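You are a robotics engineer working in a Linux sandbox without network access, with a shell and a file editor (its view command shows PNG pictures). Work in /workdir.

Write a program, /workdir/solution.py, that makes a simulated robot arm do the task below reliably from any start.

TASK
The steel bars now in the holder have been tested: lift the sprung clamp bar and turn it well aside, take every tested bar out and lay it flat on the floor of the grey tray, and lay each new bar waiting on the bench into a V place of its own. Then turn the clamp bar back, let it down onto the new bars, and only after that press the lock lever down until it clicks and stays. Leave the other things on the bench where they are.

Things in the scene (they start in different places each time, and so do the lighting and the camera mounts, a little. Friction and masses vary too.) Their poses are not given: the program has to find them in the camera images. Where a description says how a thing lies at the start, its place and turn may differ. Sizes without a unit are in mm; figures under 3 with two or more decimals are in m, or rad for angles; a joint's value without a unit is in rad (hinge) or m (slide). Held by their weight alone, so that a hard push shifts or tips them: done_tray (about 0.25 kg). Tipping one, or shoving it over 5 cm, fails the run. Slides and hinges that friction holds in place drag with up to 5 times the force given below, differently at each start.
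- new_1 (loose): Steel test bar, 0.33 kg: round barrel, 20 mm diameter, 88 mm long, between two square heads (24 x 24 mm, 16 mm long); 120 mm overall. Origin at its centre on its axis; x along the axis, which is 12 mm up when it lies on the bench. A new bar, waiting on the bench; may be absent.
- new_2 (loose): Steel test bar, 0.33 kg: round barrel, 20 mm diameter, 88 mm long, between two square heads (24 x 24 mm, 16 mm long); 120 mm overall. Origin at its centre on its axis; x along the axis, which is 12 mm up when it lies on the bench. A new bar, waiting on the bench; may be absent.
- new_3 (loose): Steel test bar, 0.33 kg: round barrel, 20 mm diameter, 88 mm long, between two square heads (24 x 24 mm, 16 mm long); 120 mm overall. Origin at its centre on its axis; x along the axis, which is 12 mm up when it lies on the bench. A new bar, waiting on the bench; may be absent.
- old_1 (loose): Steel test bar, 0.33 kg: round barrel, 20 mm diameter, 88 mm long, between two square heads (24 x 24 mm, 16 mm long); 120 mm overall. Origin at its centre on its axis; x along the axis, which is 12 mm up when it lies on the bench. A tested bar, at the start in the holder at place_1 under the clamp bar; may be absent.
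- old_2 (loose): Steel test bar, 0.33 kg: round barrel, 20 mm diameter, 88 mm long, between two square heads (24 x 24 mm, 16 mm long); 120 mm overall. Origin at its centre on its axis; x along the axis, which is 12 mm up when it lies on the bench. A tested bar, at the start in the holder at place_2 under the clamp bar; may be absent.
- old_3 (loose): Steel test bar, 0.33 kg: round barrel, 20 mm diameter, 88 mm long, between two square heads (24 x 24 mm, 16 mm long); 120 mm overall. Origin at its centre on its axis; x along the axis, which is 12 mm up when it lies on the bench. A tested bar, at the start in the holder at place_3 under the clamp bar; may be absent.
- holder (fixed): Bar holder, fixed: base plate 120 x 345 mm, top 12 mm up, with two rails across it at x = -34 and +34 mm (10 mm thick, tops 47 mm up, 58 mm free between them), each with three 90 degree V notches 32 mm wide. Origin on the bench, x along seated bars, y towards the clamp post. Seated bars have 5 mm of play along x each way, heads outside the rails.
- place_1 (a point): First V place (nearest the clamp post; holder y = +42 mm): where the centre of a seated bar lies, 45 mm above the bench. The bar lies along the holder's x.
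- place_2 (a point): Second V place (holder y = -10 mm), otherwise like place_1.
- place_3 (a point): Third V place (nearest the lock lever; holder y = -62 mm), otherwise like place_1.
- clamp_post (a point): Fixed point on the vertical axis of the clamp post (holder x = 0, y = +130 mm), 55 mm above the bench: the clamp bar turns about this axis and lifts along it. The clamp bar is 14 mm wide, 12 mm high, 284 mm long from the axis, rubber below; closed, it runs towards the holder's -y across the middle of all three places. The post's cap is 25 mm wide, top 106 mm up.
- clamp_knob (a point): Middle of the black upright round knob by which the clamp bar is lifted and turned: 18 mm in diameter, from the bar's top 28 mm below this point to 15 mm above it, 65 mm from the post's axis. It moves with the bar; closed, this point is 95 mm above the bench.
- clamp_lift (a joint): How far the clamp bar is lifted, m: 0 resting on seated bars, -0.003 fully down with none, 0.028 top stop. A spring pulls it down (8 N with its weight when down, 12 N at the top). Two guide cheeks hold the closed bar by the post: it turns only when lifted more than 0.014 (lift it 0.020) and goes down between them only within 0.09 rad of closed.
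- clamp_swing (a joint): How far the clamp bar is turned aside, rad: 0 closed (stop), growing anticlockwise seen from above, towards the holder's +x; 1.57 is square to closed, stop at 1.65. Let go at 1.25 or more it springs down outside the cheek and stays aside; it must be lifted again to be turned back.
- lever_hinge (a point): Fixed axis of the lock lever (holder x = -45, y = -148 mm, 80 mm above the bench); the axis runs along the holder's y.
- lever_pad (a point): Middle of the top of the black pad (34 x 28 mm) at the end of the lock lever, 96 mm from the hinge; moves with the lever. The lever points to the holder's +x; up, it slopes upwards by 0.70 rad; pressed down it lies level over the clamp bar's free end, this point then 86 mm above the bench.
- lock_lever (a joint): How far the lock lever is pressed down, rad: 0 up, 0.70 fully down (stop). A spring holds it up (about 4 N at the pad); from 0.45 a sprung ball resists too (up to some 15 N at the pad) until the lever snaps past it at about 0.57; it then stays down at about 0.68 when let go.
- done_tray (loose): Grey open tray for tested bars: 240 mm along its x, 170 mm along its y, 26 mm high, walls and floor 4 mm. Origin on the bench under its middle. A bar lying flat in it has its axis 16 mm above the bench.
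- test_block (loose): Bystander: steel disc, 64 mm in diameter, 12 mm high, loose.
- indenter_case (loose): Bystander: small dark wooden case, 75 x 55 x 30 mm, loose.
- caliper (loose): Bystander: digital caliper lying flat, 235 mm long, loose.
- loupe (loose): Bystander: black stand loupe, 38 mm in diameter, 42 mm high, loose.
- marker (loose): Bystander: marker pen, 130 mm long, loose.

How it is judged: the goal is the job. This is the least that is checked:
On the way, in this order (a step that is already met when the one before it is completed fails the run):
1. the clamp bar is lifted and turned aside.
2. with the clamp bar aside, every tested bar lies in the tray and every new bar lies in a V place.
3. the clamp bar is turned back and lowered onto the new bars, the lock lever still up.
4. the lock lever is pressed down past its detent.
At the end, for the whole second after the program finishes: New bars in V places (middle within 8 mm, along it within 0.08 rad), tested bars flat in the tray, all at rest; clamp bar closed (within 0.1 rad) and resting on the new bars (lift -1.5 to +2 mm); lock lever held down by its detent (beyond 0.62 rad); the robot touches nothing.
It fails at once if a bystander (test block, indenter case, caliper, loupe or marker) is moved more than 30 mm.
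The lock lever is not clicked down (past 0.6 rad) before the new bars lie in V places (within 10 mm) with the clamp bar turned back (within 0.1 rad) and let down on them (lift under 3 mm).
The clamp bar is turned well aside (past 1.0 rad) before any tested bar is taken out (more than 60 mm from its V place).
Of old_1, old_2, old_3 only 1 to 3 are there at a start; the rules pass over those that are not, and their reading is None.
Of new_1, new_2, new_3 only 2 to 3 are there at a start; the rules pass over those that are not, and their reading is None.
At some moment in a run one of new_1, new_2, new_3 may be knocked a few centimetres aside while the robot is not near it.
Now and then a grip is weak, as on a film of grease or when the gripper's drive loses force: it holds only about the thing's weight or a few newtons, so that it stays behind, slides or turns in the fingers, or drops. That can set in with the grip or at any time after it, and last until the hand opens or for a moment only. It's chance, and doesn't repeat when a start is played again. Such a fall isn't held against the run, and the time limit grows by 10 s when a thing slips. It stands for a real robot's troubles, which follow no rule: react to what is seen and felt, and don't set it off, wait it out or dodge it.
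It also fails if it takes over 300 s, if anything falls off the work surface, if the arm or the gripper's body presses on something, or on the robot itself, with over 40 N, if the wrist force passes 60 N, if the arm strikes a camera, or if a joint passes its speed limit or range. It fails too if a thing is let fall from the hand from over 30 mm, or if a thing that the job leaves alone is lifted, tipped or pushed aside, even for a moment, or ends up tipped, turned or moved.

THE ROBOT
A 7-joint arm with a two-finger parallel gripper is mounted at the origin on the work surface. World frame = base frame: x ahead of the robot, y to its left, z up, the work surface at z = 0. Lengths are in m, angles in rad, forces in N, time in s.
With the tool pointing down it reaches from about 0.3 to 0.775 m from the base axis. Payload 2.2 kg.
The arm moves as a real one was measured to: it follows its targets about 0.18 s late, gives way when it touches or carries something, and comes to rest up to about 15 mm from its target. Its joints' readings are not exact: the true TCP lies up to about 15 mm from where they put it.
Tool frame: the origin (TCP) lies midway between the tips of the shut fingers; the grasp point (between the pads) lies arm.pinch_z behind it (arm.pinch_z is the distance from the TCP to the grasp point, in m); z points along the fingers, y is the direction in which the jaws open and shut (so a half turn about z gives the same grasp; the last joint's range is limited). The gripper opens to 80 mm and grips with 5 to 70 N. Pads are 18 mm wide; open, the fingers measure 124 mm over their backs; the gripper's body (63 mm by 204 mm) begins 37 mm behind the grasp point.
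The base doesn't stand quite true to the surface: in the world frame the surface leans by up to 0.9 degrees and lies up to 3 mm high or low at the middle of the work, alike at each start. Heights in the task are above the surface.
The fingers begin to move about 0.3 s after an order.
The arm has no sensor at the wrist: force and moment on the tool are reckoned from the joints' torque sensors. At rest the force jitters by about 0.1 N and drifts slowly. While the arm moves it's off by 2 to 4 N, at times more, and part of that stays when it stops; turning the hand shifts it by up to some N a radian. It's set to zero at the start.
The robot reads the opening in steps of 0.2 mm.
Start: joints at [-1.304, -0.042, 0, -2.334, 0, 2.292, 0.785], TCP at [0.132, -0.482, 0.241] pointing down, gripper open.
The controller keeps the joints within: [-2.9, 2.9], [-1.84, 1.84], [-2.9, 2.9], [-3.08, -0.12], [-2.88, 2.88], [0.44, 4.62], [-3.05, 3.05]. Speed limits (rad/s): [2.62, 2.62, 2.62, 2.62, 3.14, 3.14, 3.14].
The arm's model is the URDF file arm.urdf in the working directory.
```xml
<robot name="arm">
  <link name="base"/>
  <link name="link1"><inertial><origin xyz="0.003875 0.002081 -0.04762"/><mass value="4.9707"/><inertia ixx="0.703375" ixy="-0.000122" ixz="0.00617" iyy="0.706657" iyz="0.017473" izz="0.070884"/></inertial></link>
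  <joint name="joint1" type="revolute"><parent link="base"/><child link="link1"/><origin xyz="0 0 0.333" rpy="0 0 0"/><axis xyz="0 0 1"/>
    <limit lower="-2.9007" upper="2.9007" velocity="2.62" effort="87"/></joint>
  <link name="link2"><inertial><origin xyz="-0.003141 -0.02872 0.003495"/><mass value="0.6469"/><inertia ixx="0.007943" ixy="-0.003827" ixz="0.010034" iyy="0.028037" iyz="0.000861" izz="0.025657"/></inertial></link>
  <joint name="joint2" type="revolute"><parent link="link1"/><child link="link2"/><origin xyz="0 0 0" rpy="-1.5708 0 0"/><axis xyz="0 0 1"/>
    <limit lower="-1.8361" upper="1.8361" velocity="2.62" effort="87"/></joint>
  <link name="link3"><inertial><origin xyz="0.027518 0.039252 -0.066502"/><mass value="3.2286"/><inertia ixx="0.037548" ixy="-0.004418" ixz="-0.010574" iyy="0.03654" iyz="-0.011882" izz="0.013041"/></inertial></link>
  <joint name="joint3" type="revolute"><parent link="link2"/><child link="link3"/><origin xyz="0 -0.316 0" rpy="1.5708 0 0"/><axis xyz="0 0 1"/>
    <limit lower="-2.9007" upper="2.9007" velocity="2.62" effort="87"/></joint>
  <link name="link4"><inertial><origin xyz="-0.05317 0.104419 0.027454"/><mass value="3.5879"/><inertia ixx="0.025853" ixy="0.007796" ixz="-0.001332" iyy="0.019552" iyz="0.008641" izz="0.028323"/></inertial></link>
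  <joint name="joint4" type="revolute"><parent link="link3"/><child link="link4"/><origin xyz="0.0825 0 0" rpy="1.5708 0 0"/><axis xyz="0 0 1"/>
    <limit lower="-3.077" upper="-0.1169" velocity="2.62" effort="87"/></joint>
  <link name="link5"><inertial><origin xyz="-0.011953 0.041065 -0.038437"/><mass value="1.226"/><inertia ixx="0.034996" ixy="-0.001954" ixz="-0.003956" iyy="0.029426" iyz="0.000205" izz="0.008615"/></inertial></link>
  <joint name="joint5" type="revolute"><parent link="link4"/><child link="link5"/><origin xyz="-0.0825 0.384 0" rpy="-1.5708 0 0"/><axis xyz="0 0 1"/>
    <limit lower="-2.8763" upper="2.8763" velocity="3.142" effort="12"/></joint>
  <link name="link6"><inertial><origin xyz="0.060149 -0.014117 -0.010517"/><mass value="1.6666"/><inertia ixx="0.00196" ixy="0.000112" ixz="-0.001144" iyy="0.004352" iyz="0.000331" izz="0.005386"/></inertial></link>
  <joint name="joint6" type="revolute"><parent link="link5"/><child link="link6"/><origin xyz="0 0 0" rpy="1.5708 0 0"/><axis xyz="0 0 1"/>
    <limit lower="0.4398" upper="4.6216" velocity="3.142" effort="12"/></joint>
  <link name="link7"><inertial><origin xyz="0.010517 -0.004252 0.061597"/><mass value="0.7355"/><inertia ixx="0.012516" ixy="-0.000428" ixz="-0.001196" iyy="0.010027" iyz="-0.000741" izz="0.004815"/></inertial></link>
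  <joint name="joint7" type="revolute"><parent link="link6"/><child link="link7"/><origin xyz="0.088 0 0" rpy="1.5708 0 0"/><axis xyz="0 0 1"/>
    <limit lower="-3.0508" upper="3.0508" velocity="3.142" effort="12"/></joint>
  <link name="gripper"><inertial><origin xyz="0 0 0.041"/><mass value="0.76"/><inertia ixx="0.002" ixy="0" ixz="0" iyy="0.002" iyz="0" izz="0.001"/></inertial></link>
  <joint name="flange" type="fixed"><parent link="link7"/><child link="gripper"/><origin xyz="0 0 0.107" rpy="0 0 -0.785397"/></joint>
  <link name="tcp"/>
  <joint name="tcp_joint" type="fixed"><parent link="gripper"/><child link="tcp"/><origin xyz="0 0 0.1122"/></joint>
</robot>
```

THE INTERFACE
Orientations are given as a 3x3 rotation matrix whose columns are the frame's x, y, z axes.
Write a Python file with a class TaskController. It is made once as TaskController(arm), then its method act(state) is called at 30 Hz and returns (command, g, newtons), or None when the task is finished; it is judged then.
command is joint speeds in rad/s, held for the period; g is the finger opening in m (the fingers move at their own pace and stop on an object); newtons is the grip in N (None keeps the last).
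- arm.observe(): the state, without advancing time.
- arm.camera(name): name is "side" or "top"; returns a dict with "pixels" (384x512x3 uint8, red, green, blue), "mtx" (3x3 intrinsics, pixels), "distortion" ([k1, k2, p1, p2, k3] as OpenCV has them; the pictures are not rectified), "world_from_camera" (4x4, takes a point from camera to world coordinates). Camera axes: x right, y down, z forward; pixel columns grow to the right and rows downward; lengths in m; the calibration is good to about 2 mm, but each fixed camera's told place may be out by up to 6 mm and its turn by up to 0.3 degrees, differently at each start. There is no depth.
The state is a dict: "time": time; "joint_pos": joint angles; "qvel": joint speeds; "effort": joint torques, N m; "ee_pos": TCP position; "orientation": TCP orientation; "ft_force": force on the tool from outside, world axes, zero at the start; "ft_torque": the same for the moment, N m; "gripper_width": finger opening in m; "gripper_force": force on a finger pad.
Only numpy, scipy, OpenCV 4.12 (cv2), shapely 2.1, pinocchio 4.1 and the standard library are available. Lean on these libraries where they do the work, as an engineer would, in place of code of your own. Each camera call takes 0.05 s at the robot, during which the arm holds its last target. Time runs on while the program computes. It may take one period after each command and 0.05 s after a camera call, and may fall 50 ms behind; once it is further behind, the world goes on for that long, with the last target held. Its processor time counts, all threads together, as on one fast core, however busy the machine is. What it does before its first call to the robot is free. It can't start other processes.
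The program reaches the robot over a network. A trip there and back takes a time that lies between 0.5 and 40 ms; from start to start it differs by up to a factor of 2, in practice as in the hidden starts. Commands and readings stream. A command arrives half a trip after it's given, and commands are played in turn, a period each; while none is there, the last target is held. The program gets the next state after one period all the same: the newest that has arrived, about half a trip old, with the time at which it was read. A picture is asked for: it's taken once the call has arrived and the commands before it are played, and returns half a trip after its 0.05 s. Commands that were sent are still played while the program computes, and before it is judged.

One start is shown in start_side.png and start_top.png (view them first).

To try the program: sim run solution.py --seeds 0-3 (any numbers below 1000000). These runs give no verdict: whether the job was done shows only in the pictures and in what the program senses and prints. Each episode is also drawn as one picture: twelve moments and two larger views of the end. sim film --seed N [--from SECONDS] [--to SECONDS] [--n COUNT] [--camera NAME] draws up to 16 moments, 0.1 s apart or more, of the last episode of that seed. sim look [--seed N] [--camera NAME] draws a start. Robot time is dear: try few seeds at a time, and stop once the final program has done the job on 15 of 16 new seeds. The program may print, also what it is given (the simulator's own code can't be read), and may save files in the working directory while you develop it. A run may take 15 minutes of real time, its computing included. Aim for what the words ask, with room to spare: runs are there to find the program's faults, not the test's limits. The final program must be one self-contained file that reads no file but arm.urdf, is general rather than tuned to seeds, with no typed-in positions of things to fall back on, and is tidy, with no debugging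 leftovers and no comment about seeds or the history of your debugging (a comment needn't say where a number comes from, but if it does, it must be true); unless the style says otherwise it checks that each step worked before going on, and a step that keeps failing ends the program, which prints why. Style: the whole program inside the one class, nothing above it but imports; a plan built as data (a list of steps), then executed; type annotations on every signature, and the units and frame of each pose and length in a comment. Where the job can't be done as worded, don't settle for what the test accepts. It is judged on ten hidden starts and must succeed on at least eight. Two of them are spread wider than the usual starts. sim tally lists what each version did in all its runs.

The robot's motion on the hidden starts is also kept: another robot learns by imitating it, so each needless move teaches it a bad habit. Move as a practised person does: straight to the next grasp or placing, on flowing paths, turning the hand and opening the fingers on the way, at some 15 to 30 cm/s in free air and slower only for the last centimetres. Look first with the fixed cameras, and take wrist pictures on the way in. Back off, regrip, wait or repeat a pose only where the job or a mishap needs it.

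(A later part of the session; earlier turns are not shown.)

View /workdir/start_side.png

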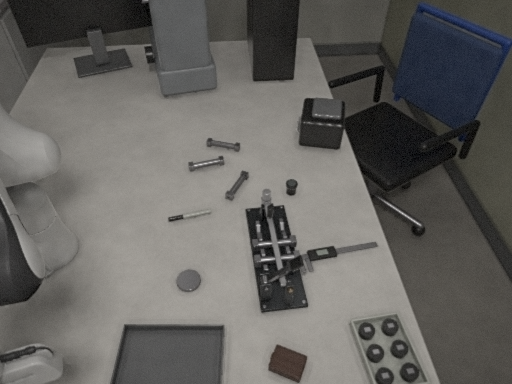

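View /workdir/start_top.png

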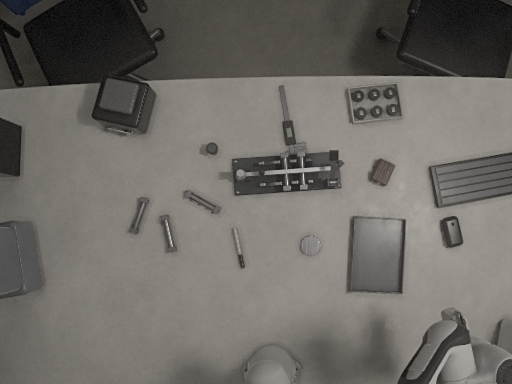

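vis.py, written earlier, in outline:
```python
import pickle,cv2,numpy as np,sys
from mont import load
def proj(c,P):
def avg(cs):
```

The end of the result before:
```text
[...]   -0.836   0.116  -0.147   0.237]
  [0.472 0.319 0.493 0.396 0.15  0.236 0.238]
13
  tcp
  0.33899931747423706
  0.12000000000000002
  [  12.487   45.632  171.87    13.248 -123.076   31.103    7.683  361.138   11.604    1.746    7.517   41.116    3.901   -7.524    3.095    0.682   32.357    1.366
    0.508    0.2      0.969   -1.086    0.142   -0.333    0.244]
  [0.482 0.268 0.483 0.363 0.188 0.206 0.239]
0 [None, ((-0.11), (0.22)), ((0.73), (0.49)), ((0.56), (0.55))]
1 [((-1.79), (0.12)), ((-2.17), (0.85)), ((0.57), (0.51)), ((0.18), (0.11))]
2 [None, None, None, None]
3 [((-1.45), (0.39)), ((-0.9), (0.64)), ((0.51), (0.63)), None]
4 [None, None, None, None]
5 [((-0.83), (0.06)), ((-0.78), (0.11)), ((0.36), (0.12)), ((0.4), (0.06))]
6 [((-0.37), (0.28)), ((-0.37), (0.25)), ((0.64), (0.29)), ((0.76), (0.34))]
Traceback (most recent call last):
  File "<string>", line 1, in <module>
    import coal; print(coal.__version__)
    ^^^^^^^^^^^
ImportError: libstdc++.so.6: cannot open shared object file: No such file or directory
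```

```bash
cd /workdir; cat > exp2.py <<'E'
import numpy as np, pickle, pinocchio as pin
class TaskController:
    def __init__(self, arm):
        self.arm=arm
        self.m=pin.buildModelFromUrdf('arm.urdf'); self.d=self.m.createData(); self.f=self.m.getFrameId('tcp')
        self.s=arm.observe(); self.qt=self.s['joint_pos'].copy(); self.log=[]; self.pics=[]; self.g=0.05
        self.gen=self.run(); self.r=np.array([0,0,-1.304])
    def fk(self,q):
        pin.framesForwardKinematics(self.m,self.d,q); M=self.d.oMf[self.f]; return M.translation.copy(),M.rotation.copy()
    def ik(self,p,r,q):
        R=pin.exp3(np.array([r[0],r[1],0]))@pin.exp3(np.array([0,0,r[2]]))@np.diag([1.,-1,-1]); q=q.copy()
        for _ in range(4):
            a,B=self.fk(q); e=np.r_[p-a,pin.log3(R@B.T)]
            J=pin.computeFrameJacobian(self.m,self.d,q,self.f,pin.LOCAL_WORLD_ALIGNED)
            k=[0,1,3,4,5,6]; q[k]+=np.linalg.solve(J[:,k],e)
        return q
    def move(self,p,r,T=None,stop=None):
        a,B=self.fk(self.qt); r0=self.r; r=np.array(r,float); self.r=r
        T=T or max(.8,np.linalg.norm(np.array(p)-a)/.2,np.linalg.norm(r-r0)/.9)
        n=int(T*30); f0=self.s['ft_force'][2]
        for i in range(1,n+1):
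            t=i/n; u=t if stop else t**3*(10-15*t+6*t*t)
            yield self.ik(a+(np.array(p)-a)*u,r0+(r-r0)*u,self.qt)
            if stop and self.s['ft_force'][2]-f0>stop: return
    def wait(self,T):
        for i in range(int(T*30)): yield self.qt
    def pic(self,k=0):
        self.pics.append(dict(state=self.s,top=self.arm.camera('top'),side=self.arm.camera('side'),touch=k))
    def run(self):
        self.pic(); rng=np.random.default_rng(int(self.pics[0]['top']['pixels'].sum()))
        touch=abs(self.pics[0]['top']['world_from_camera'][0,3]-.449)<.001
        for sg,ys in((-1,np.linspace(-.25,.42,11)),(1,np.linspace(.42,-.2,11))):
            for y in ys:
                x=rng.uniform(.33,.66 if y<.3 else .55); z=rng.uniform(.2,.24) if y<.3 else rng.uniform(.15,.2)
                yield from self.move((x,y,z),(rng.uniform(-.4,.2),rng.uniform(-.3,.3),sg*1.57+rng.uniform(-.2,.2)+(-.2*sg if abs(y)>.15 else 0))); yield from self.wait(.6); self.pic()
        if touch:
            self.g=0
            for x,y in[(.32,-.3),(.67,-.12),(.68,.11),(.5,.48),(.36,.25)]:
                r=(0,0,1.3 if y<-.2 else 1.57)
                yield from self.move((x,y,.2),r); yield from self.move((x,y,.03),r); yield from self.move((x,y,-.04),r,2.5,5); yield from self.wait(.4); self.pic(1)
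                yield from self.move((x,y,.2),r)
        pickle.dump((self.log,self.pics),open('data/new.pkl','wb'))
    def act(self,s):
        self.s=s
        try: q=next(self.gen)
        except StopIteration: return None
        v=(q-self.qt)*30; self.qt=q.copy(); self.log.append(dict(s,qt=q.copy(),pt=self.fk(q)[0],g=self.g))
        return v,self.g,40
E
for s in 3 7 9; do sim run exp2.py --seeds $s; mv data/new.pkl data/c$s.pkl; done
```

```text
seed 3: ran (64.3 s, 0.1 s of it while the program computed)
  peaks (forces smoothed over 0.04 s; joint_speed as a share of its limit): {'wrist_N': 13.1, 'joint_speed': 0.81}
seed 3 drawn, picture: /workdir/pics/film_36_3.png
1 run
seed 7: ran (39.73 s, 0.07 s of it while the program computed)
  peaks (forces smoothed over 0.04 s; joint_speed as a share of its limit): {'wrist_N': 2.55, 'joint_speed': 0.61}
seed 7 drawn, picture: /workdir/pics/film_37_7.png
1 run
seed 9: ran (39.09 s)
  peaks (forces smoothed over 0.04 s; joint_speed as a share of its limit): {'wrist_N': 2.2, 'joint_speed': 0.61}
seed 9 drawn, picture: /workdir/pics/film_38_9.png
1 run
```

```bash
cd /workdir; cat > a4.py <<'E'
import pickle,numpy as np,pinocchio as pin,cv2
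from scipy.optimize import least_squares
from vis import proj
np.set_printoptions(precision=3,suppress=True,linewidth=170)
m=pin.buildModelFromUrdf('arm.urdf'); d=m.createData()
D=[];ims=[]
for s in (3,7,9):
    log,pics=pickle.load(open(f'data/c{s}.pkl','rb'))
    A=lambda k:np.array([l[k] for l in log])
    q,qt,qd,t=A('joint_pos'),A('qt'),A('qvel'),A('time')
    qdd=np.gradient(qd,t,axis=0)
    ine=np.array([pin.rnea(m,d,a,b,c).copy()-pin.computeGeneralizedGravity(m,d,a) for a,b,c in zip(q,qd,qdd)])
    y=A('effort')-np.array([pin.computeGeneralizedGravity(m,d,x).copy() for x in q])
    J=np.array([pin.computeFrameJacobian(m,d,x,m.getFrameId('gripper'),pin.LOCAL_WORLD_ALIGNED).copy() for x in q])
    D.append((q,qt,qd,t,qdd,ine,y,J,(abs(A('ft_force')).max(1)<4)))
    for p in pics:
        st=p['state']
        if p['touch']: print(st['ee_pos']*1e3,st['ft_force'])
        u=proj(p['side'],st['ee_pos']); ims.append(cv2.resize(cv2.getRectSubPix(p['side']['pixels'],(56,40),tuple(u)),None,fx=3,fy=3,interpolation=cv2.INTER_CUBIC))
ims=ims[:72];cv2.imwrite('z.png',np.vstack([np.hstack(ims[i:i+12]) for i in range(0,72,12)])[...,::-1])
Kq=np.array([40,30,50,25,35,25,10.]);Dq=np.array([4,6,5,5,3,2,1.])
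def res(x):
    out=[]
    for k,(q,qt,qd,t,qdd,ine,y,J,ok) in enumerate(D):
        e=np.array([np.interp(t-x[k],t,qt[:,j]) for j in range(7)]).T-q
        W=lambda a,b:np.r_[[a]*3,[b]*3]
        tau=e*Kq*x[3]-qd*Dq*x[4]+np.einsum('nij,i,nik,nk->nj',J,W(x[5],x[6]),J,e)-np.einsum('nij,i,nik,nk->nj',J,W(x[7],x[8]),J,qd)
        r=tau-ine-x[9:16]*np.sign(qd)-x[16:23]-x[23:30]*qdd
        out.append((r*(abs(qd)>.03)*ok[:,None]))
    return np.vstack(out)
r=least_squares(lambda x:np.r_[res(x).ravel(),x[9:]*.01],np.r_[.1,.1,.1,1,1,500,15,37,2,[.5]*7,[0]*14],loss='soft_l1',f_scale=.2,x_scale='jac')
print(r.x[:9],r.x[9:].reshape(3,7),res(r.x).std(0),sep='\n')
E
python a4.py
```

View /workdir/z.png

```text
[ 314.451 -294.921    3.07 ] [-4.755  2.483  8.022]
[ 661.952 -118.653    9.913] [-4.9   -1.715  5.261]
[672.047 111.053   9.893] [-4.574 -2.046  4.9  ]
[494.116 475.683   7.545] [-3.177 -4.663  3.856]
[353.329 249.349   2.834] [-5.015 -4.343  8.562]
[  0.079   0.084   0.082   0.115   0.187 236.328  -0.543  29.939  -0.125]
[[ 0.201  0.283 -0.149  0.467  0.058 -0.096  0.001]
 [-0.089 -0.555 -0.391  0.451 -0.038  0.089  0.041]
 [-0.453 -0.428 -0.664 -0.099 -0.005 -0.018  0.006]]
[0.199 0.547 0.003 0.505 0.046 0.173 0.039]
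```

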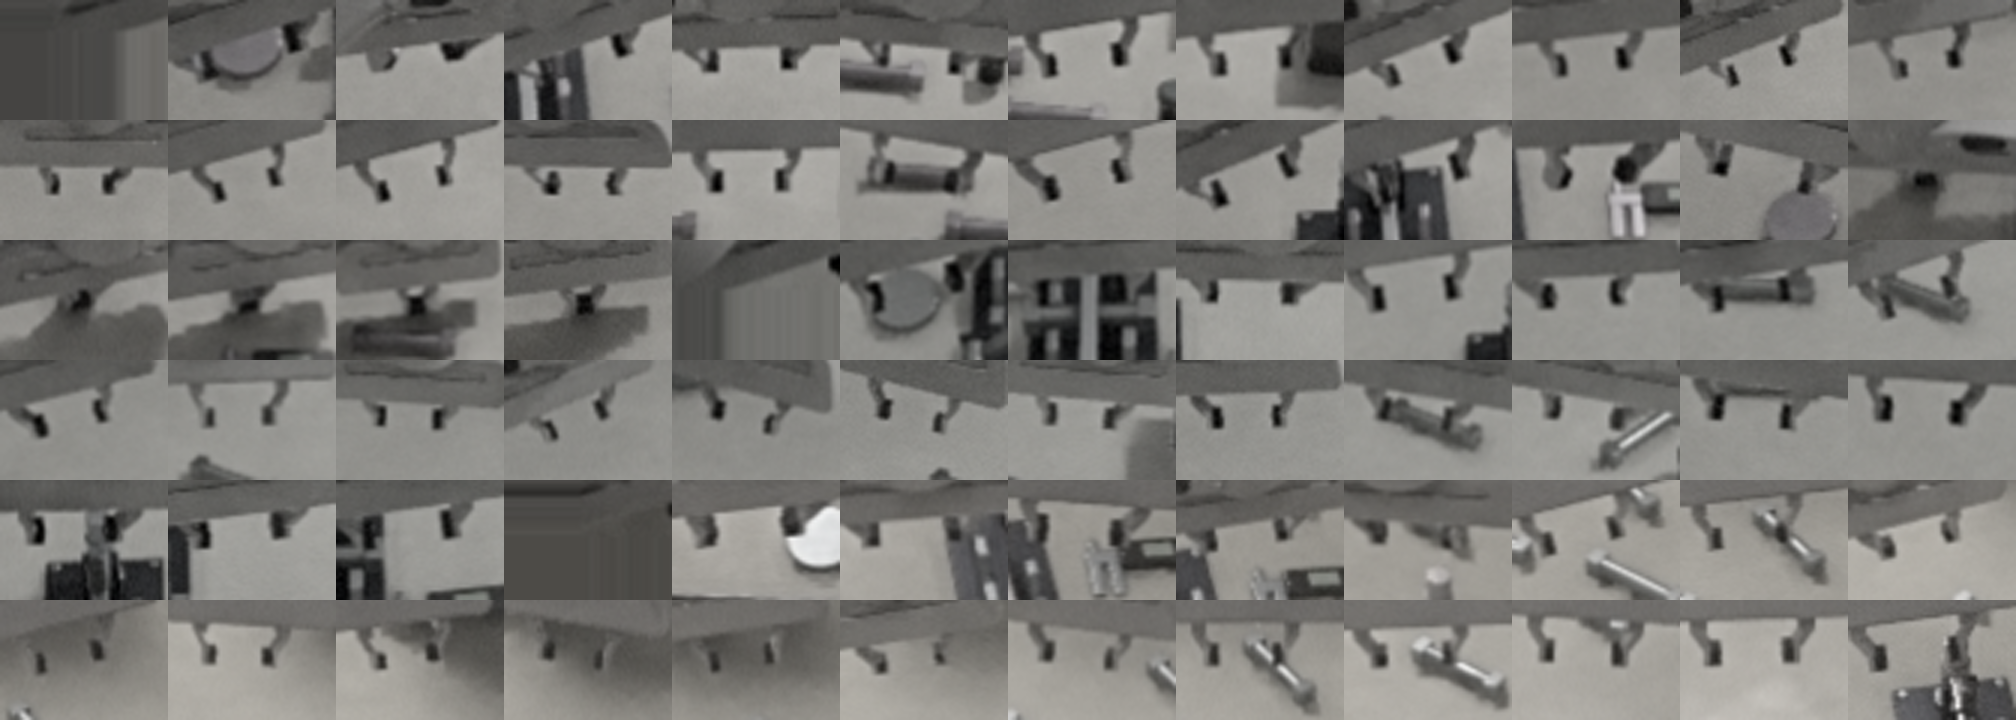

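```bash
cd /workdir; sed -i 's/res(x).ravel(),x\[9:\]\*.01\]/res(x).ravel(),x[9:]*.01,1e4*(x[3]-1)]/; s/loss=.soft_l1.,f_scale=.2,//' a4.py; python a4.py | tail -5
cat > cal.py <<'E'
import pickle,numpy as np,pinocchio as pin,cv2
from scipy.optimize import least_squares
from scipy.ndimage import map_coordinates
from vis import proj
np.set_printoptions(precision=3,suppress=True,linewidth=170)
m=pin.buildModelFromUrdf('arm.urdf'); d=m.createData()
def fk(q):
    pin.framesForwardKinematics(m,d,q); return d.oMf[m.getFrameId('tcp')].homogeneous.copy(),d.oMf[m.getFrameId('link6')].homogeneous.copy()
ap=lambda T,x:np.asarray(x,float)@T[:3,:3].T+T[:3,3]
caps=[];pads=[];touch=[]
files=['c3','c7','c9','e3','e13']; sid=[0,1,2,0,3]
for f,k in zip(files,sid):
  for p in pickle.load(open(f'data/{f}.pkl','rb'))[1][1:]:
    q=p['state']['joint_pos']; T,L=fk(q)
    if p.get('touch'): touch.append(q)
    g=p['top']['pixels'].mean(2); u=proj(p['top'],ap(L,[.088,.072,0])); a=np.linspace(0,2*np.pi,48,endpoint=False); dr=np.c_[np.cos(a),np.sin(a)]
    R0=np.linalg.norm(proj(p['top'],ap(L,[.088,.072,.033]))-u)
    for it in range(3):
        r=np.arange(R0*.6,R0*1.35,.1); P=u+dr[:,None]*r[:,None]; v=map_coordinates(g,[P[...,1],P[...,0]],order=3); dv=v[:,10:]-v[:,:-10]
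        E=u+dr*r[dv.argmax(1)+5][:,None]; el=cv2.fitEllipse(E.astype(np.float32)); u=np.array(el[0])
    caps.append((k,q,p['top'],E))
    if f[0]=='c' and not p['touch']:
        g=p['side']['pixels'].mean(2); gb=cv2.GaussianBlur(g,(0,0),1); us=[]
        for sg in(-1,1):
            u=proj(p['side'],ap(T,[0,sg*.029,-.009])+[-.007,0,0]); x,y=u.round().astype(int)
            w=gb[y-4:y+5,x-4:x+5]; j,i=np.unravel_index(w.argmin(),w.shape); x+=i-4;y+=j-4
            w=g[y-5:y+6,x-4:x+5]; bg=np.median(g[y+4:y+8,x-5:x+6]); lo=w.min(); W=np.clip(lo+.4*(bg-lo)-w,0,None)
            if bg>80 and g[y+5:y+8,x-5:x+6].std()<8 and W[0].sum()<.05*W.sum(): us.append([x-4+(W.sum(0)@np.arange(9))/W.sum(),y-5+(W.sum(1)@np.arange(11))/W.sum()])
        if len(us)==2: pads.append((k,q,p['side'],np.mean(us,0)))
print(len(caps),len(pads))
def cam(c,x):
    T=c['world_from_camera'].copy(); T[:3,3]+=x[:3]; T[:3,:3]=pin.exp3(x[3:])@T[:3,:3]; return dict(c,world_from_camera=T)
def res(x,parts=False):
    dq=x[:7]; C=x[7:13]; pl=x[13:16]; pz=x[16:18]; ce=x[18:].reshape(4,2,6); r1=[];r2=[]
    for k,q,c,E in caps:
        T,L=fk(q+dq); c=cam(c,ce[k,0]); ray=np.c_[cv2.undistortPoints(E[:,None],c['mtx'],c['distortion'])[:,0],np.ones(len(E))]
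        M=np.linalg.inv(L)@c['world_from_camera']; ray=ray@M[:3,:3].T; o=M[:3,3]-C[:3]; n=np.array([C[3],1,C[4]])
        e=np.linalg.norm(o+ray*(-(o@n)/(ray@n))[:,None],axis=1)-C[5]; r1.append(np.clip(e*1e3,-3,3) if parts else e*1e3)
    for k,q,c,u in pads:
        T,L=fk(q+dq); c=cam(c,ce[k,1]); v=c['world_from_camera'][:3,3]-T[:3,3]; v/=np.linalg.norm(v)
        r2.append(proj(c,ap(T,[0,0,pz[0]])+pz[1]*np.sign(T[:3,0]@v)*T[:3,0])-u)
    r3=[(lambda p:(p[2]-pl[0]-pl[1]*(p[0]-.5)-pl[2]*p[1])*1e3)(fk(q+dq)[0][:3,3]) for q in touch]
    if parts: return np.array(r1),np.array(r2),np.array(r3)
    return np.r_[np.ravel(r1)/1.5,np.ravel(r2)/.3,np.array(r3)/.3,dq/.015,(ce/np.r_[[.003]*3,[.002]*3]).ravel(),(pz-[-.009,0])/.002,pl/[.003,.01,.01]]
x0=np.r_[[0]*7,.088,.072,0,0,0,.033,0,0,0,-.009,0,[0]*48]
r=least_squares(res,x0,loss='soft_l1',x_scale=.01); x=r.x; sd=np.sqrt(np.diag(np.linalg.inv(r.jac.T@r.jac)))
print('dq',x[:7]*1e3,sd[:7]*1e3,'\ncap',x[7:13]*1e3,sd[7:13]*1e3,'\nplane',x[13:16]*1e3,sd[13:16]*1e3,'\npad',x[16:18]*1e3); print(x[18:].reshape(-1,6)*1e3)
a,b,c=res(x,1); an=np.linspace(0,2*np.pi,48,endpoint=False); print(a.std(),(a@np.c_[np.cos(an),np.sin(an)]/24).std(0),b.std(0),np.median(abs(b),0),c)
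q=pads[3][1]; print((fk(q+x[:7])[0]-fk(q)[0])[:3,3]*1e3,fk(q)[0][:3,3])
E
python cal.py
```

```text
[  0.128   0.133   0.129   1.      0.91  188.241  -4.464  12.645  -0.578]
[[ 0.369  0.485 -0.104  0.775  0.649  0.478  0.092]
 [ 0.261 -0.459 -0.205  0.291 -0.3   -0.057  0.397]
 [-0.695 -0.419 -0.611 -0.083 -0.013  0.06   0.014]]
[0.335 0.551 0.014 0.504 0.182 0.164 0.323]
85 32
dq [-0.356  5.316  3.955 -5.932 28.2   -8.994 -0.088] [ 1.383  0.926  1.059  0.887  3.789  3.823 14.996] 
cap [ 87.602  72.455  -0.425 163.487  -3.499  33.819] [0.416 0.414 0.474 5.355 4.463 0.038] 
plane [ 1.114 13.96  -0.573] [0.622 1.247 0.695] 
pad [-9.682  2.24 ]
[[ -2.889  -1.196  -2.779   3.98   -1.574   0.054]
 [  1.326   0.405   0.711   3.455   0.781   3.016]
 [  1.876   2.044   1.389  -0.326   0.166  -2.601]
 [  1.751   0.507  -1.54   -0.394  -1.139  -2.428]
 [-10.991  -2.114  -0.143  -1.083  -4.397   2.468]
 [  2.73   -0.901   0.814   0.041  -0.616  -2.544]
 [ -0.317  -2.831  -3.593  -0.275   3.675   0.475]
 [  0.      0.      0.      0.      0.      0.   ]]
0.9829353339436221 [0.397 0.371] [0.177 0.264] [0.108 0.147] [ 0.099  0.019 -0.067  0.263 -0.374]
[-5.656  0.165 -6.632] [0.491 0.223 0.199]
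```

```bash
cd /workdir; cat > a5.py <<'E'
exec(open('a4.py').read().split('def res')[0])
from scipy.signal import lfilter
def tau(x,k):
    q,qt,qd,t,qdd,ine,y,J,ok=D[k]
    tt=np.arange(t[0],t[-1]+.1,1/300); tq=np.r_[t[0],t[:-1]+1/30]; 
    Q=np.array([np.interp(tt-x[k],t,qt[:,j]) for j in range(7)]).T; a=np.exp(-1/300/max(x[3],1e-4)); Q=lfilter([1-a],[1,-a],Q-Q[0],axis=0)+Q[0]
    e=np.array([np.interp(t,tt,Q[:,j]) for j in range(7)]).T-q
    W=lambda a,b:np.r_[[a]*3,[b]*3]
    return e*x[8:15]-qd*x[15:22]+np.einsum('nij,i,nik,nk->nj',J,W(x[4],x[5]),J,e)-np.einsum('nij,i,nik,nk->nj',J,W(x[6],x[7]),J,qd)
def res(x):
    o=[]
    for k in range(3):
        r=tau(x,k)-D[k][6]; o.append(r-r.mean(0))
    return np.vstack(o)/[.3,.3,.3,.3,.1,.1,.05]
r=least_squares(lambda x:res(x).ravel(),np.r_[.08,.08,.08,.03,500,15,37,2,Kq,Dq],x_scale='jac',loss='soft_l1')
print(r.x[:8],r.x[8:].reshape(2,7),res(r.x).std(0),sep='\n')
T=np.vstack([tau(r.x,k)-D[k][5] for k in range(3)]); qd=np.vstack([D[k][2] for k in range(3)])
for j in range(7):
    print(j,[ '%.2f±%.2f'%(np.median(T[k,j]), T[k,j].std()) if k.any() else None for k in (qd[:,j]<-.2,(qd[:,j]<-.02)&(qd[:,j]>-.2),(qd[:,j]>.02)&(qd[:,j]<.2),qd[:,j]>.2)])
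E
python a5.py
```

```text
[ 314.451 -294.921    3.07 ] [-4.755  2.483  8.022]
[ 661.952 -118.653    9.913] [-4.9   -1.715  5.261]
[672.047 111.053   9.893] [-4.574 -2.046  4.9  ]
[494.116 475.683   7.545] [-3.177 -4.663  3.856]
[353.329 249.349   2.834] [-5.015 -4.343  8.562]
[  0.085   0.084   0.082   0.025 396.957  -1.394  32.887  -0.037]
[[41.962 34.126 48.475 21.087 40.072 32.863  2.473]
 [ 4.891  6.237  0.896  5.114  3.707  2.948 -0.365]]
[1.748 3.39  1.733 3.718 2.323 3.139 8.593]
0 ['-1.23±0.41', '-1.00±0.30', '0.66±0.34', '1.06±0.35']
1 ['-2.38±2.02', '-2.37±0.67', '0.08±0.47', '0.26±0.65']
2 [None, '-0.82±0.33', '1.17±0.42', None]
3 ['-0.39±2.19', '-0.31±0.19', '1.76±0.37', '1.88±0.84']
4 ['-0.98±0.27', '-0.95±0.20', '0.63±0.19', '0.69±0.27']
5 ['-0.55±0.34', '-0.57±0.17', '0.48±0.20', '0.57±0.54']
6 ['-0.33±0.29', '-0.02±0.10', '0.13±0.11', '0.44±0.22']
```

```bash
cd /workdir; cat > armsim.py <<'E'
import numpy as np,pinocchio as pin
m=pin.buildModelFromUrdf('arm.urdf'); d=m.createData(); F=m.getFrameId('gripper')
X0=np.r_[.1,400,15,37,2, 40,30,50,25,35,25,10, 4,6,5,5,3,2,1, .85,1.2,1,1.05,.8,.52,.5, .17,1.15,-.17,-.72,.16,0,0, .15]
class Sim:
    def __init__(s,q,x): s.q=q.copy(); s.v=np.zeros(7); s.x=x; s.f=np.zeros(7); s.ext=np.zeros(6)
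    def step(s,qts,h):
        x=s.x; J=pin.computeFrameJacobian(m,d,s.q,F,pin.LOCAL_WORLD_ALIGNED)
        K=np.diag(x[5:12])+J.T@(np.repeat(x[1:3],3)[:,None]*J); D=np.diag(x[12:19])+J.T@(np.repeat(x[3:5],3)[:,None]*J)
        M=pin.crba(m,d,s.q); M=np.triu(M)+np.triu(M,1).T+x[33]*np.diag([1,1,1,1,.4,.4,.4]); A=M+h*D
        c=pin.nonLinearEffects(m,d,s.q,s.v).copy(); c-=pin.computeGeneralizedGravity(m,d,s.q); dg=np.diag(A); fr=x[19:26]*h
        for qt in qts:
            b=M@s.v+h*(K@(qt-s.q)+x[26:33]-c+J.T@s.ext); v=s.v.copy()
            for it in range(8):
                for j in range(7):
                    r=b[j]-A[j]@v+dg[j]*v[j]; v[j]=(r-fr[j] if r>fr[j] else r+fr[j] if r<-fr[j] else 0)/dg[j]
            s.v=v; s.q=s.q+h*v
E
cat > a6.py <<'E'
import os; os.environ['OMP_NUM_THREADS']='1'
import pickle,numpy as np
from armsim import *
from multiprocessing import Pool
np.set_printoptions(precision=3,suppress=True,linewidth=170)
L=[]
for f,n in(('c7',1050),('e3',790)):
    log=pickle.load(open(f'data/{f}.pkl','rb'))[0][:n]; L.append([np.array([l[k] for l in log]) for k in('time','joint_pos','qt')])
def res(x):
    o=[]
    for t,q,qt in L:
        s=Sim(q[0],x); tt=np.arange(t[0],t[-1],1/90); Q=np.array([np.interp(tt-x[0],t,qt[:,j]) for j in range(7)]).T; out=[]
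        for i in range(0,len(tt)-2,3): s.step(Q[i:i+3],1/90); out.append(s.q)
        to=tt[2::3]; out=np.array(out); o.append(out-np.array([np.interp(to,t,q[:,j]) for j in range(7)]).T)
    return np.vstack(o)
sc=np.r_[np.abs(X0[:26])*.3,[.5]*7,.1]; sc[5]=.5
def R(x): return np.r_[res(x).ravel()/.002/10,(x-X0)/sc]
if __name__=='__main__':
  x=X0.copy()
  with Pool(4) as P:
    for it in range(5):
        rs=P.map(R,[x]+[x+np.eye(len(x))[i]*sc[i]*.05 for i in range(len(x))]); J=np.array([(r-rs[0])/.05 for r in rs[1:]]).T
        print(res(x).std(0)*1e3,flush=True); x=x-sc*np.linalg.lstsq(J,rs[0],rcond=None)[0]
  print(x[:5],x[5:33].reshape(4,7),x[33],res(x).std(0)*1e3,sep='\n'); np.save('x.npy',x)
E
time python a6.py
```

```text
[ 4.492  5.722  2.462  9.404  5.234  6.4   10.717]
[1.596 2.542 1.585 3.292 1.456 2.263 8.254]
[1.598 2.486 1.009 3.266 1.625 2.223 7.823]
[1.446 2.482 1.172 3.278 1.58  2.239 7.721]
[1.557 2.476 1.235 3.269 1.611 2.247 7.666]
[  0.117 370.148  17.845  29.917   2.426]
[[40.083 31.529 46.369 28.335 42.984 25.394  5.188]
 [ 4.76   6.306  5.15   6.403  3.998  2.137  0.284]
 [ 0.753  1.072  0.796  1.103  1.002  0.619  0.457]
 [ 0.308  0.808  0.212 -0.606  0.098  0.004 -0.154]]
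0.09265199078901463
[1.472 2.478 1.221 3.269 1.61  2.248 7.67 ]

real	0m41.056s
user	2m19.435s
sys	0m0.128s
```

```bash
cd /workdir; cat > v2.py <<'E'
from vis import *
ims=[]
for s in (1,2,4,6,8,11,12,14):
    d=load(s); o=ortho(d['top'][0],.015,.72,.28,.5,.08,.001).astype(np.float32); o*=170/np.median(o,(0,1)); g=o.mean(2,keepdims=True)
    o2=ortho(d['side'][0],.015,.72,.28,.5,.08,.001).astype(np.float32); o2*=170/np.median(o2,(0,1))
    ims.append(np.vstack([g+(o-g)*4,o2]))
cv2.imwrite('z.png',np.clip(np.vstack([np.hstack(ims[:4]),np.hstack(ims[4:])]),0,255).astype(np.uint8)[...,::-1])
E
python v2.py
```

View /workdir/z.png

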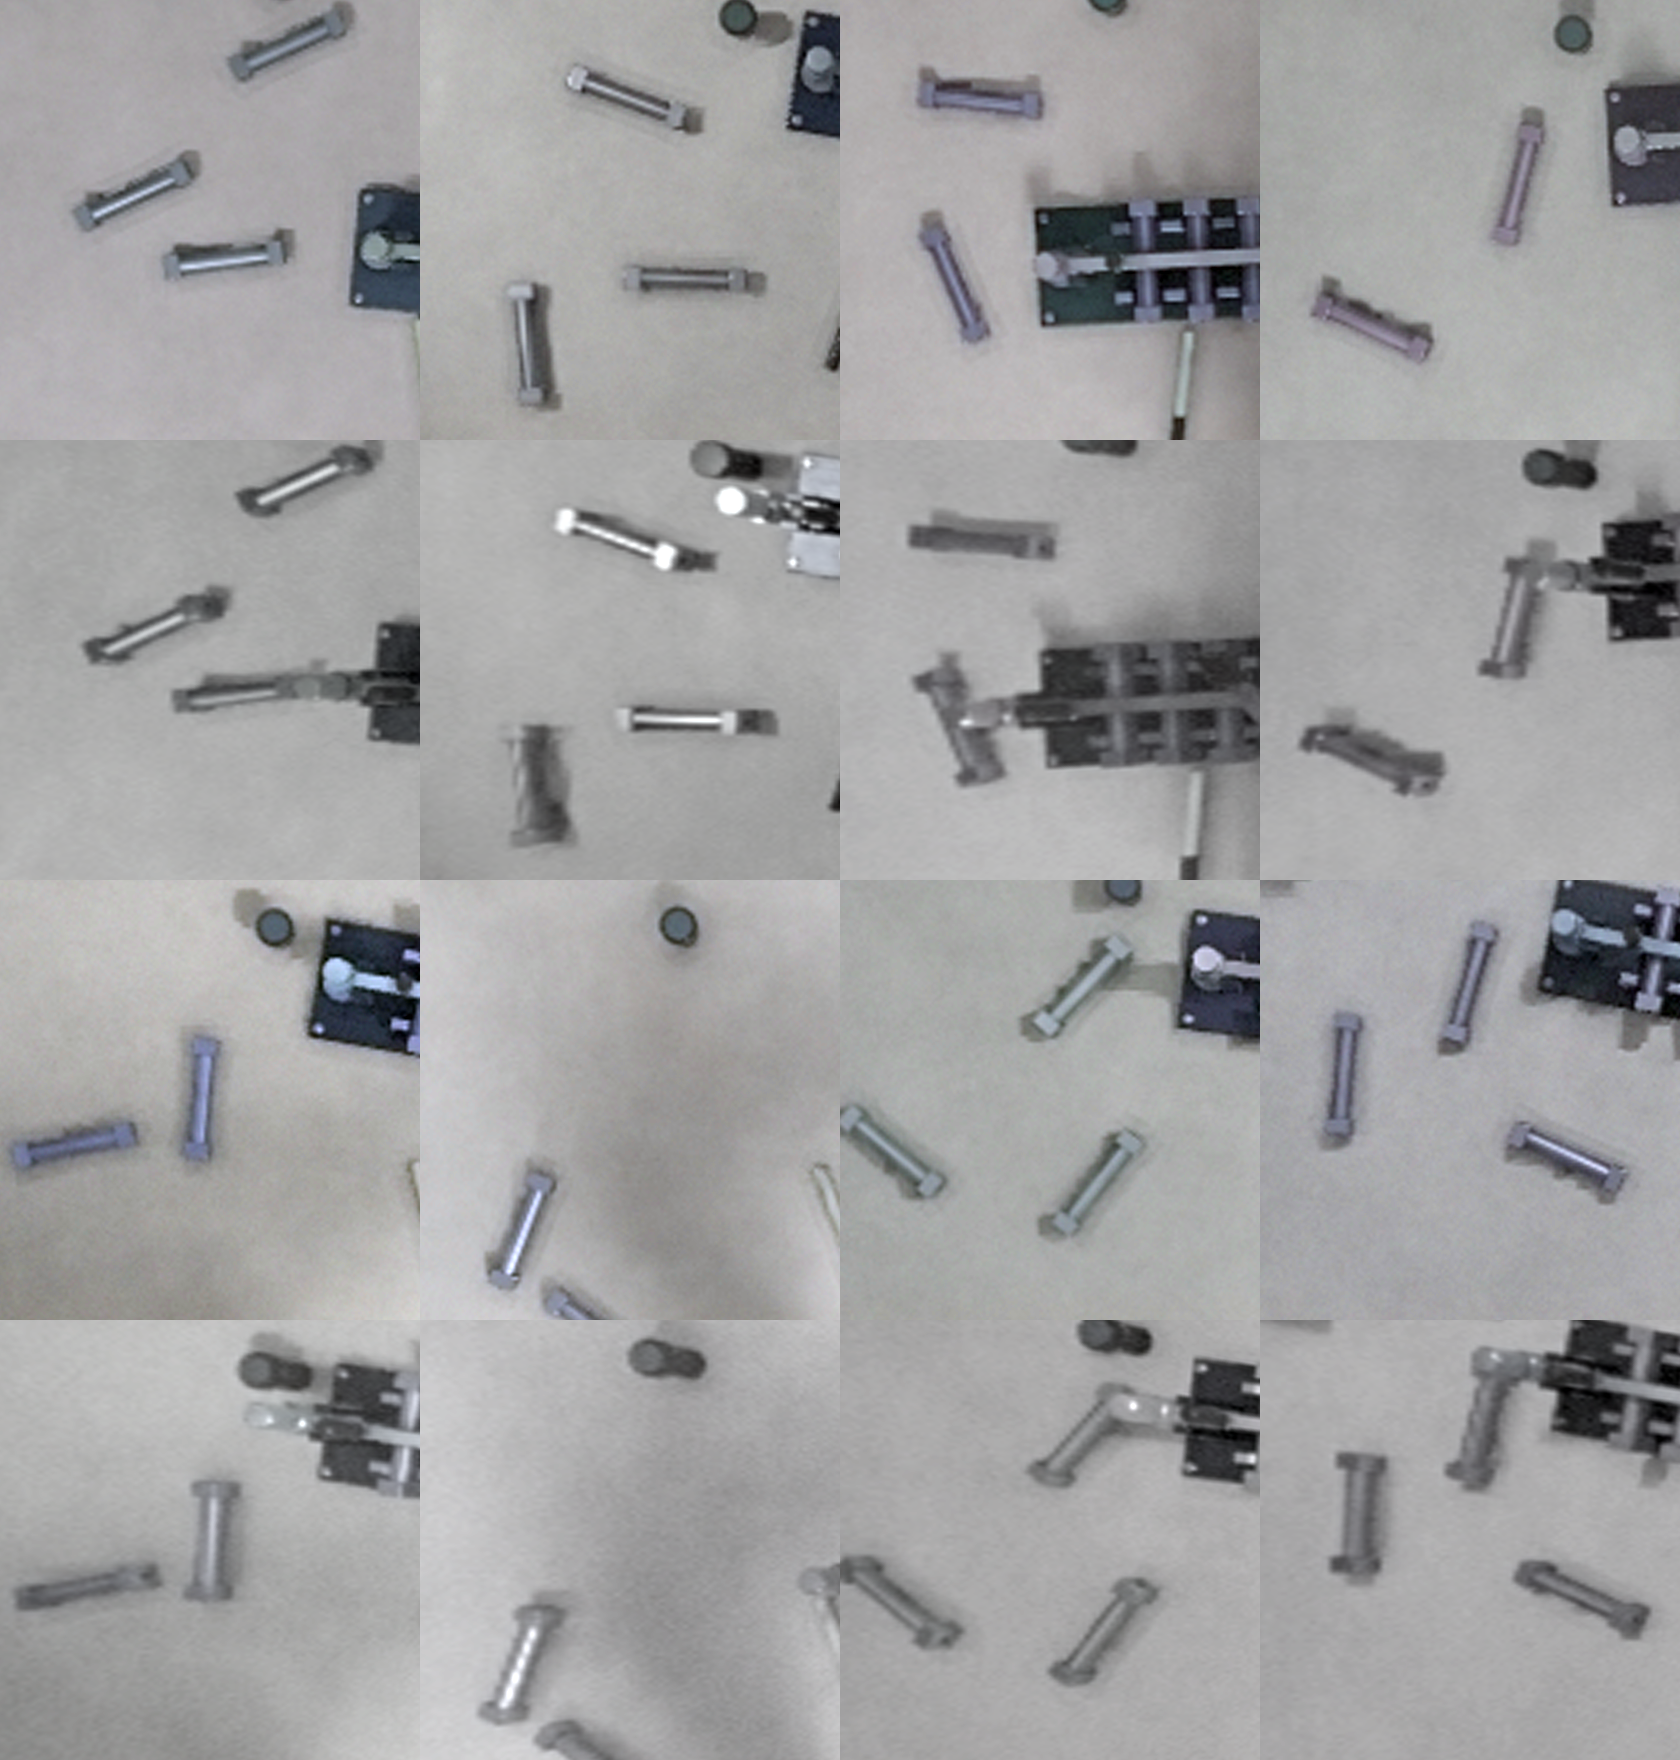

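```bash
cd /workdir; cat > v3.py <<'E'
from vis import *
from scipy.optimize import minimize
from scipy.ndimage import map_coordinates
def at(c,x,P):
    R=np.array([[np.cos(x[2]),-np.sin(x[2]),0],[np.sin(x[2]),np.cos(x[2]),0],[0,0,1]]); W=P@R.T+[x[0],x[1],0]; W[...,2]+=.0011+.014*(W[...,0]-.5)
    return proj(c,W)
def edges():
    P=[];N=[]
    for s in(-1,1):
        for y in np.linspace(-.16,.16,60): P.append([s*.06,y,.010]);N.append([s,0,0])
        for x in np.linspace(-.05,.05,20): P.append([x,s*.1725,.010]);N.append([0,s,0])
    return np.array(P),np.array(N)*.002
P,N=edges(); acc={}; 
for s in range(16):
    d=load(s); c=avg(d['top']); g=ortho(c,.012,.75,.35,.3,-.35,.002).mean(2); mk=(g<.55*np.median(g)).astype(np.float32)
    best=(-1,)
    for a in np.arange(-.3,.3,.02):
        k=np.zeros((221,221),np.float32)
        for e,v in((8,-1),(0,1)): cv2.fillConvexPoly(k,cv2.boxPoints(((110,110),(172+2*e,60+2*e),-np.degrees(a))).round().astype(np.int32),v)
        r=cv2.filter2D(mk,-1,k,borderType=cv2.BORDER_CONSTANT); i,j=np.unravel_index(r.argmax(),r.shape); best=max(best,(r.max(),.75-i*.002,.3-j*.002,a))
    x=np.array(best[1:]); out=[]
    for n in('top','side'):
        c=avg(d[n]); g=c['pixels'].mean(2)
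        for sg in(2,.7):
            gb=cv2.GaussianBlur(g,(0,0),sg); f=lambda u:map_coordinates(gb,[u[:,1],u[:,0]],order=1)
            x=minimize(lambda x:-(f(at(c,x,P+N))-f(at(c,x,P-N))).sum(),x,method='Nelder-Mead',options=dict(initial_simplex=x+np.r_[[[0,0,0]],np.diag([.003,.003,.02])])).x
        out.append(x); acc.setdefault(n,[]).append((c,x))
    print(s,out[0].round(4),((out[1]-out[0])*1e3).round(1))
pickle.dump(acc,open('acc.pkl','wb'))
rows=[]
for z in(.012,.047,.067,.09,.106,.148):
    r=[]
    for n in('top','side'):
        X,Y=np.meshgrid(np.arange(.07,-.07,-.0004),np.arange(.19,-.19,-.0004),indexing='ij'); G=np.stack([X,Y,X*0+z],-1)
        im=np.mean([(lambda u:cv2.remap(c['pixels'],u[...,0],u[...,1],cv2.INTER_CUBIC))(at(c,x,G).astype(np.float32)) for c,x in acc[n]],0)
        im=np.clip(255*(im/200).clip(0)**.8,0,255).astype(np.uint8)[...,::-1].copy()
        for y in range(-180,181,20): u=int((190-y)/.4); cv2.line(im,(u,0),(u,8),(0,0,255)); cv2.putText(im,str(y),(u-12,20),0,.35,(0,0,255))
        for y in range(-60,61,20): u=int((70-y)/.4); cv2.line(im,(0,u),(8,u),(0,0,255)); cv2.putText(im,str(y),(10,u+4),0,.35,(0,0,255))
        r.append(im)
    rows.append(np.hstack(r))
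cv2.imwrite('z.png',np.vstack(rows))
E
python v3.py
```

View /workdir/z.png

```text
0 [ 0.5591 -0.0784 -0.0847] [-6.9 -6.2  0.7]
1 [ 0.4574 -0.0246 -0.0933] [  5.2 -18.3  -3.1]
2 [ 0.6225 -0.0453 -0.1638] [  5.9  -5.5 -58. ]
3 [ 0.4874 -0.0252  0.036 ] [ 1.8 -2.8 -2.9]
4 [0.4614 0.1331 0.0513] [-0.4 -7.9  8.4]
5 [ 0.5515 -0.0343  0.0715] [-0.3 -4.7 10.8]
6 [ 0.583  -0.02    0.0567] [ 4.9  1.8 -4.1]
7 [ 0.4463 -0.0897 -0.046 ] [-3.3  0.2 -2. ]
8 [ 0.5929  0.0138 -0.1748] [ -2.8 -10.5   0.5]
9 [ 0.6062 -0.0737  0.1328] [-11.6  -3.4   8.8]
10 [ 0.4791 -0.0941 -0.0336] [-0.3  3.4 20.6]
11 [ 0.4306 -0.1171 -0.1866] [ 7.3 -1.9  0. ]
12 [ 0.6092 -0.0143 -0.1299] [-7.2 -5.5  7.9]
13 [ 0.5815 -0.0898  0.0041] [-9.3 -7.5  8.9]
14 [ 0.6345  0.0429 -0.1942] [ -0.8 -13.8   0.3]
15 [ 0.4663 -0.0428 -0.1686] [-1.1 -6.5 -4.7]
```

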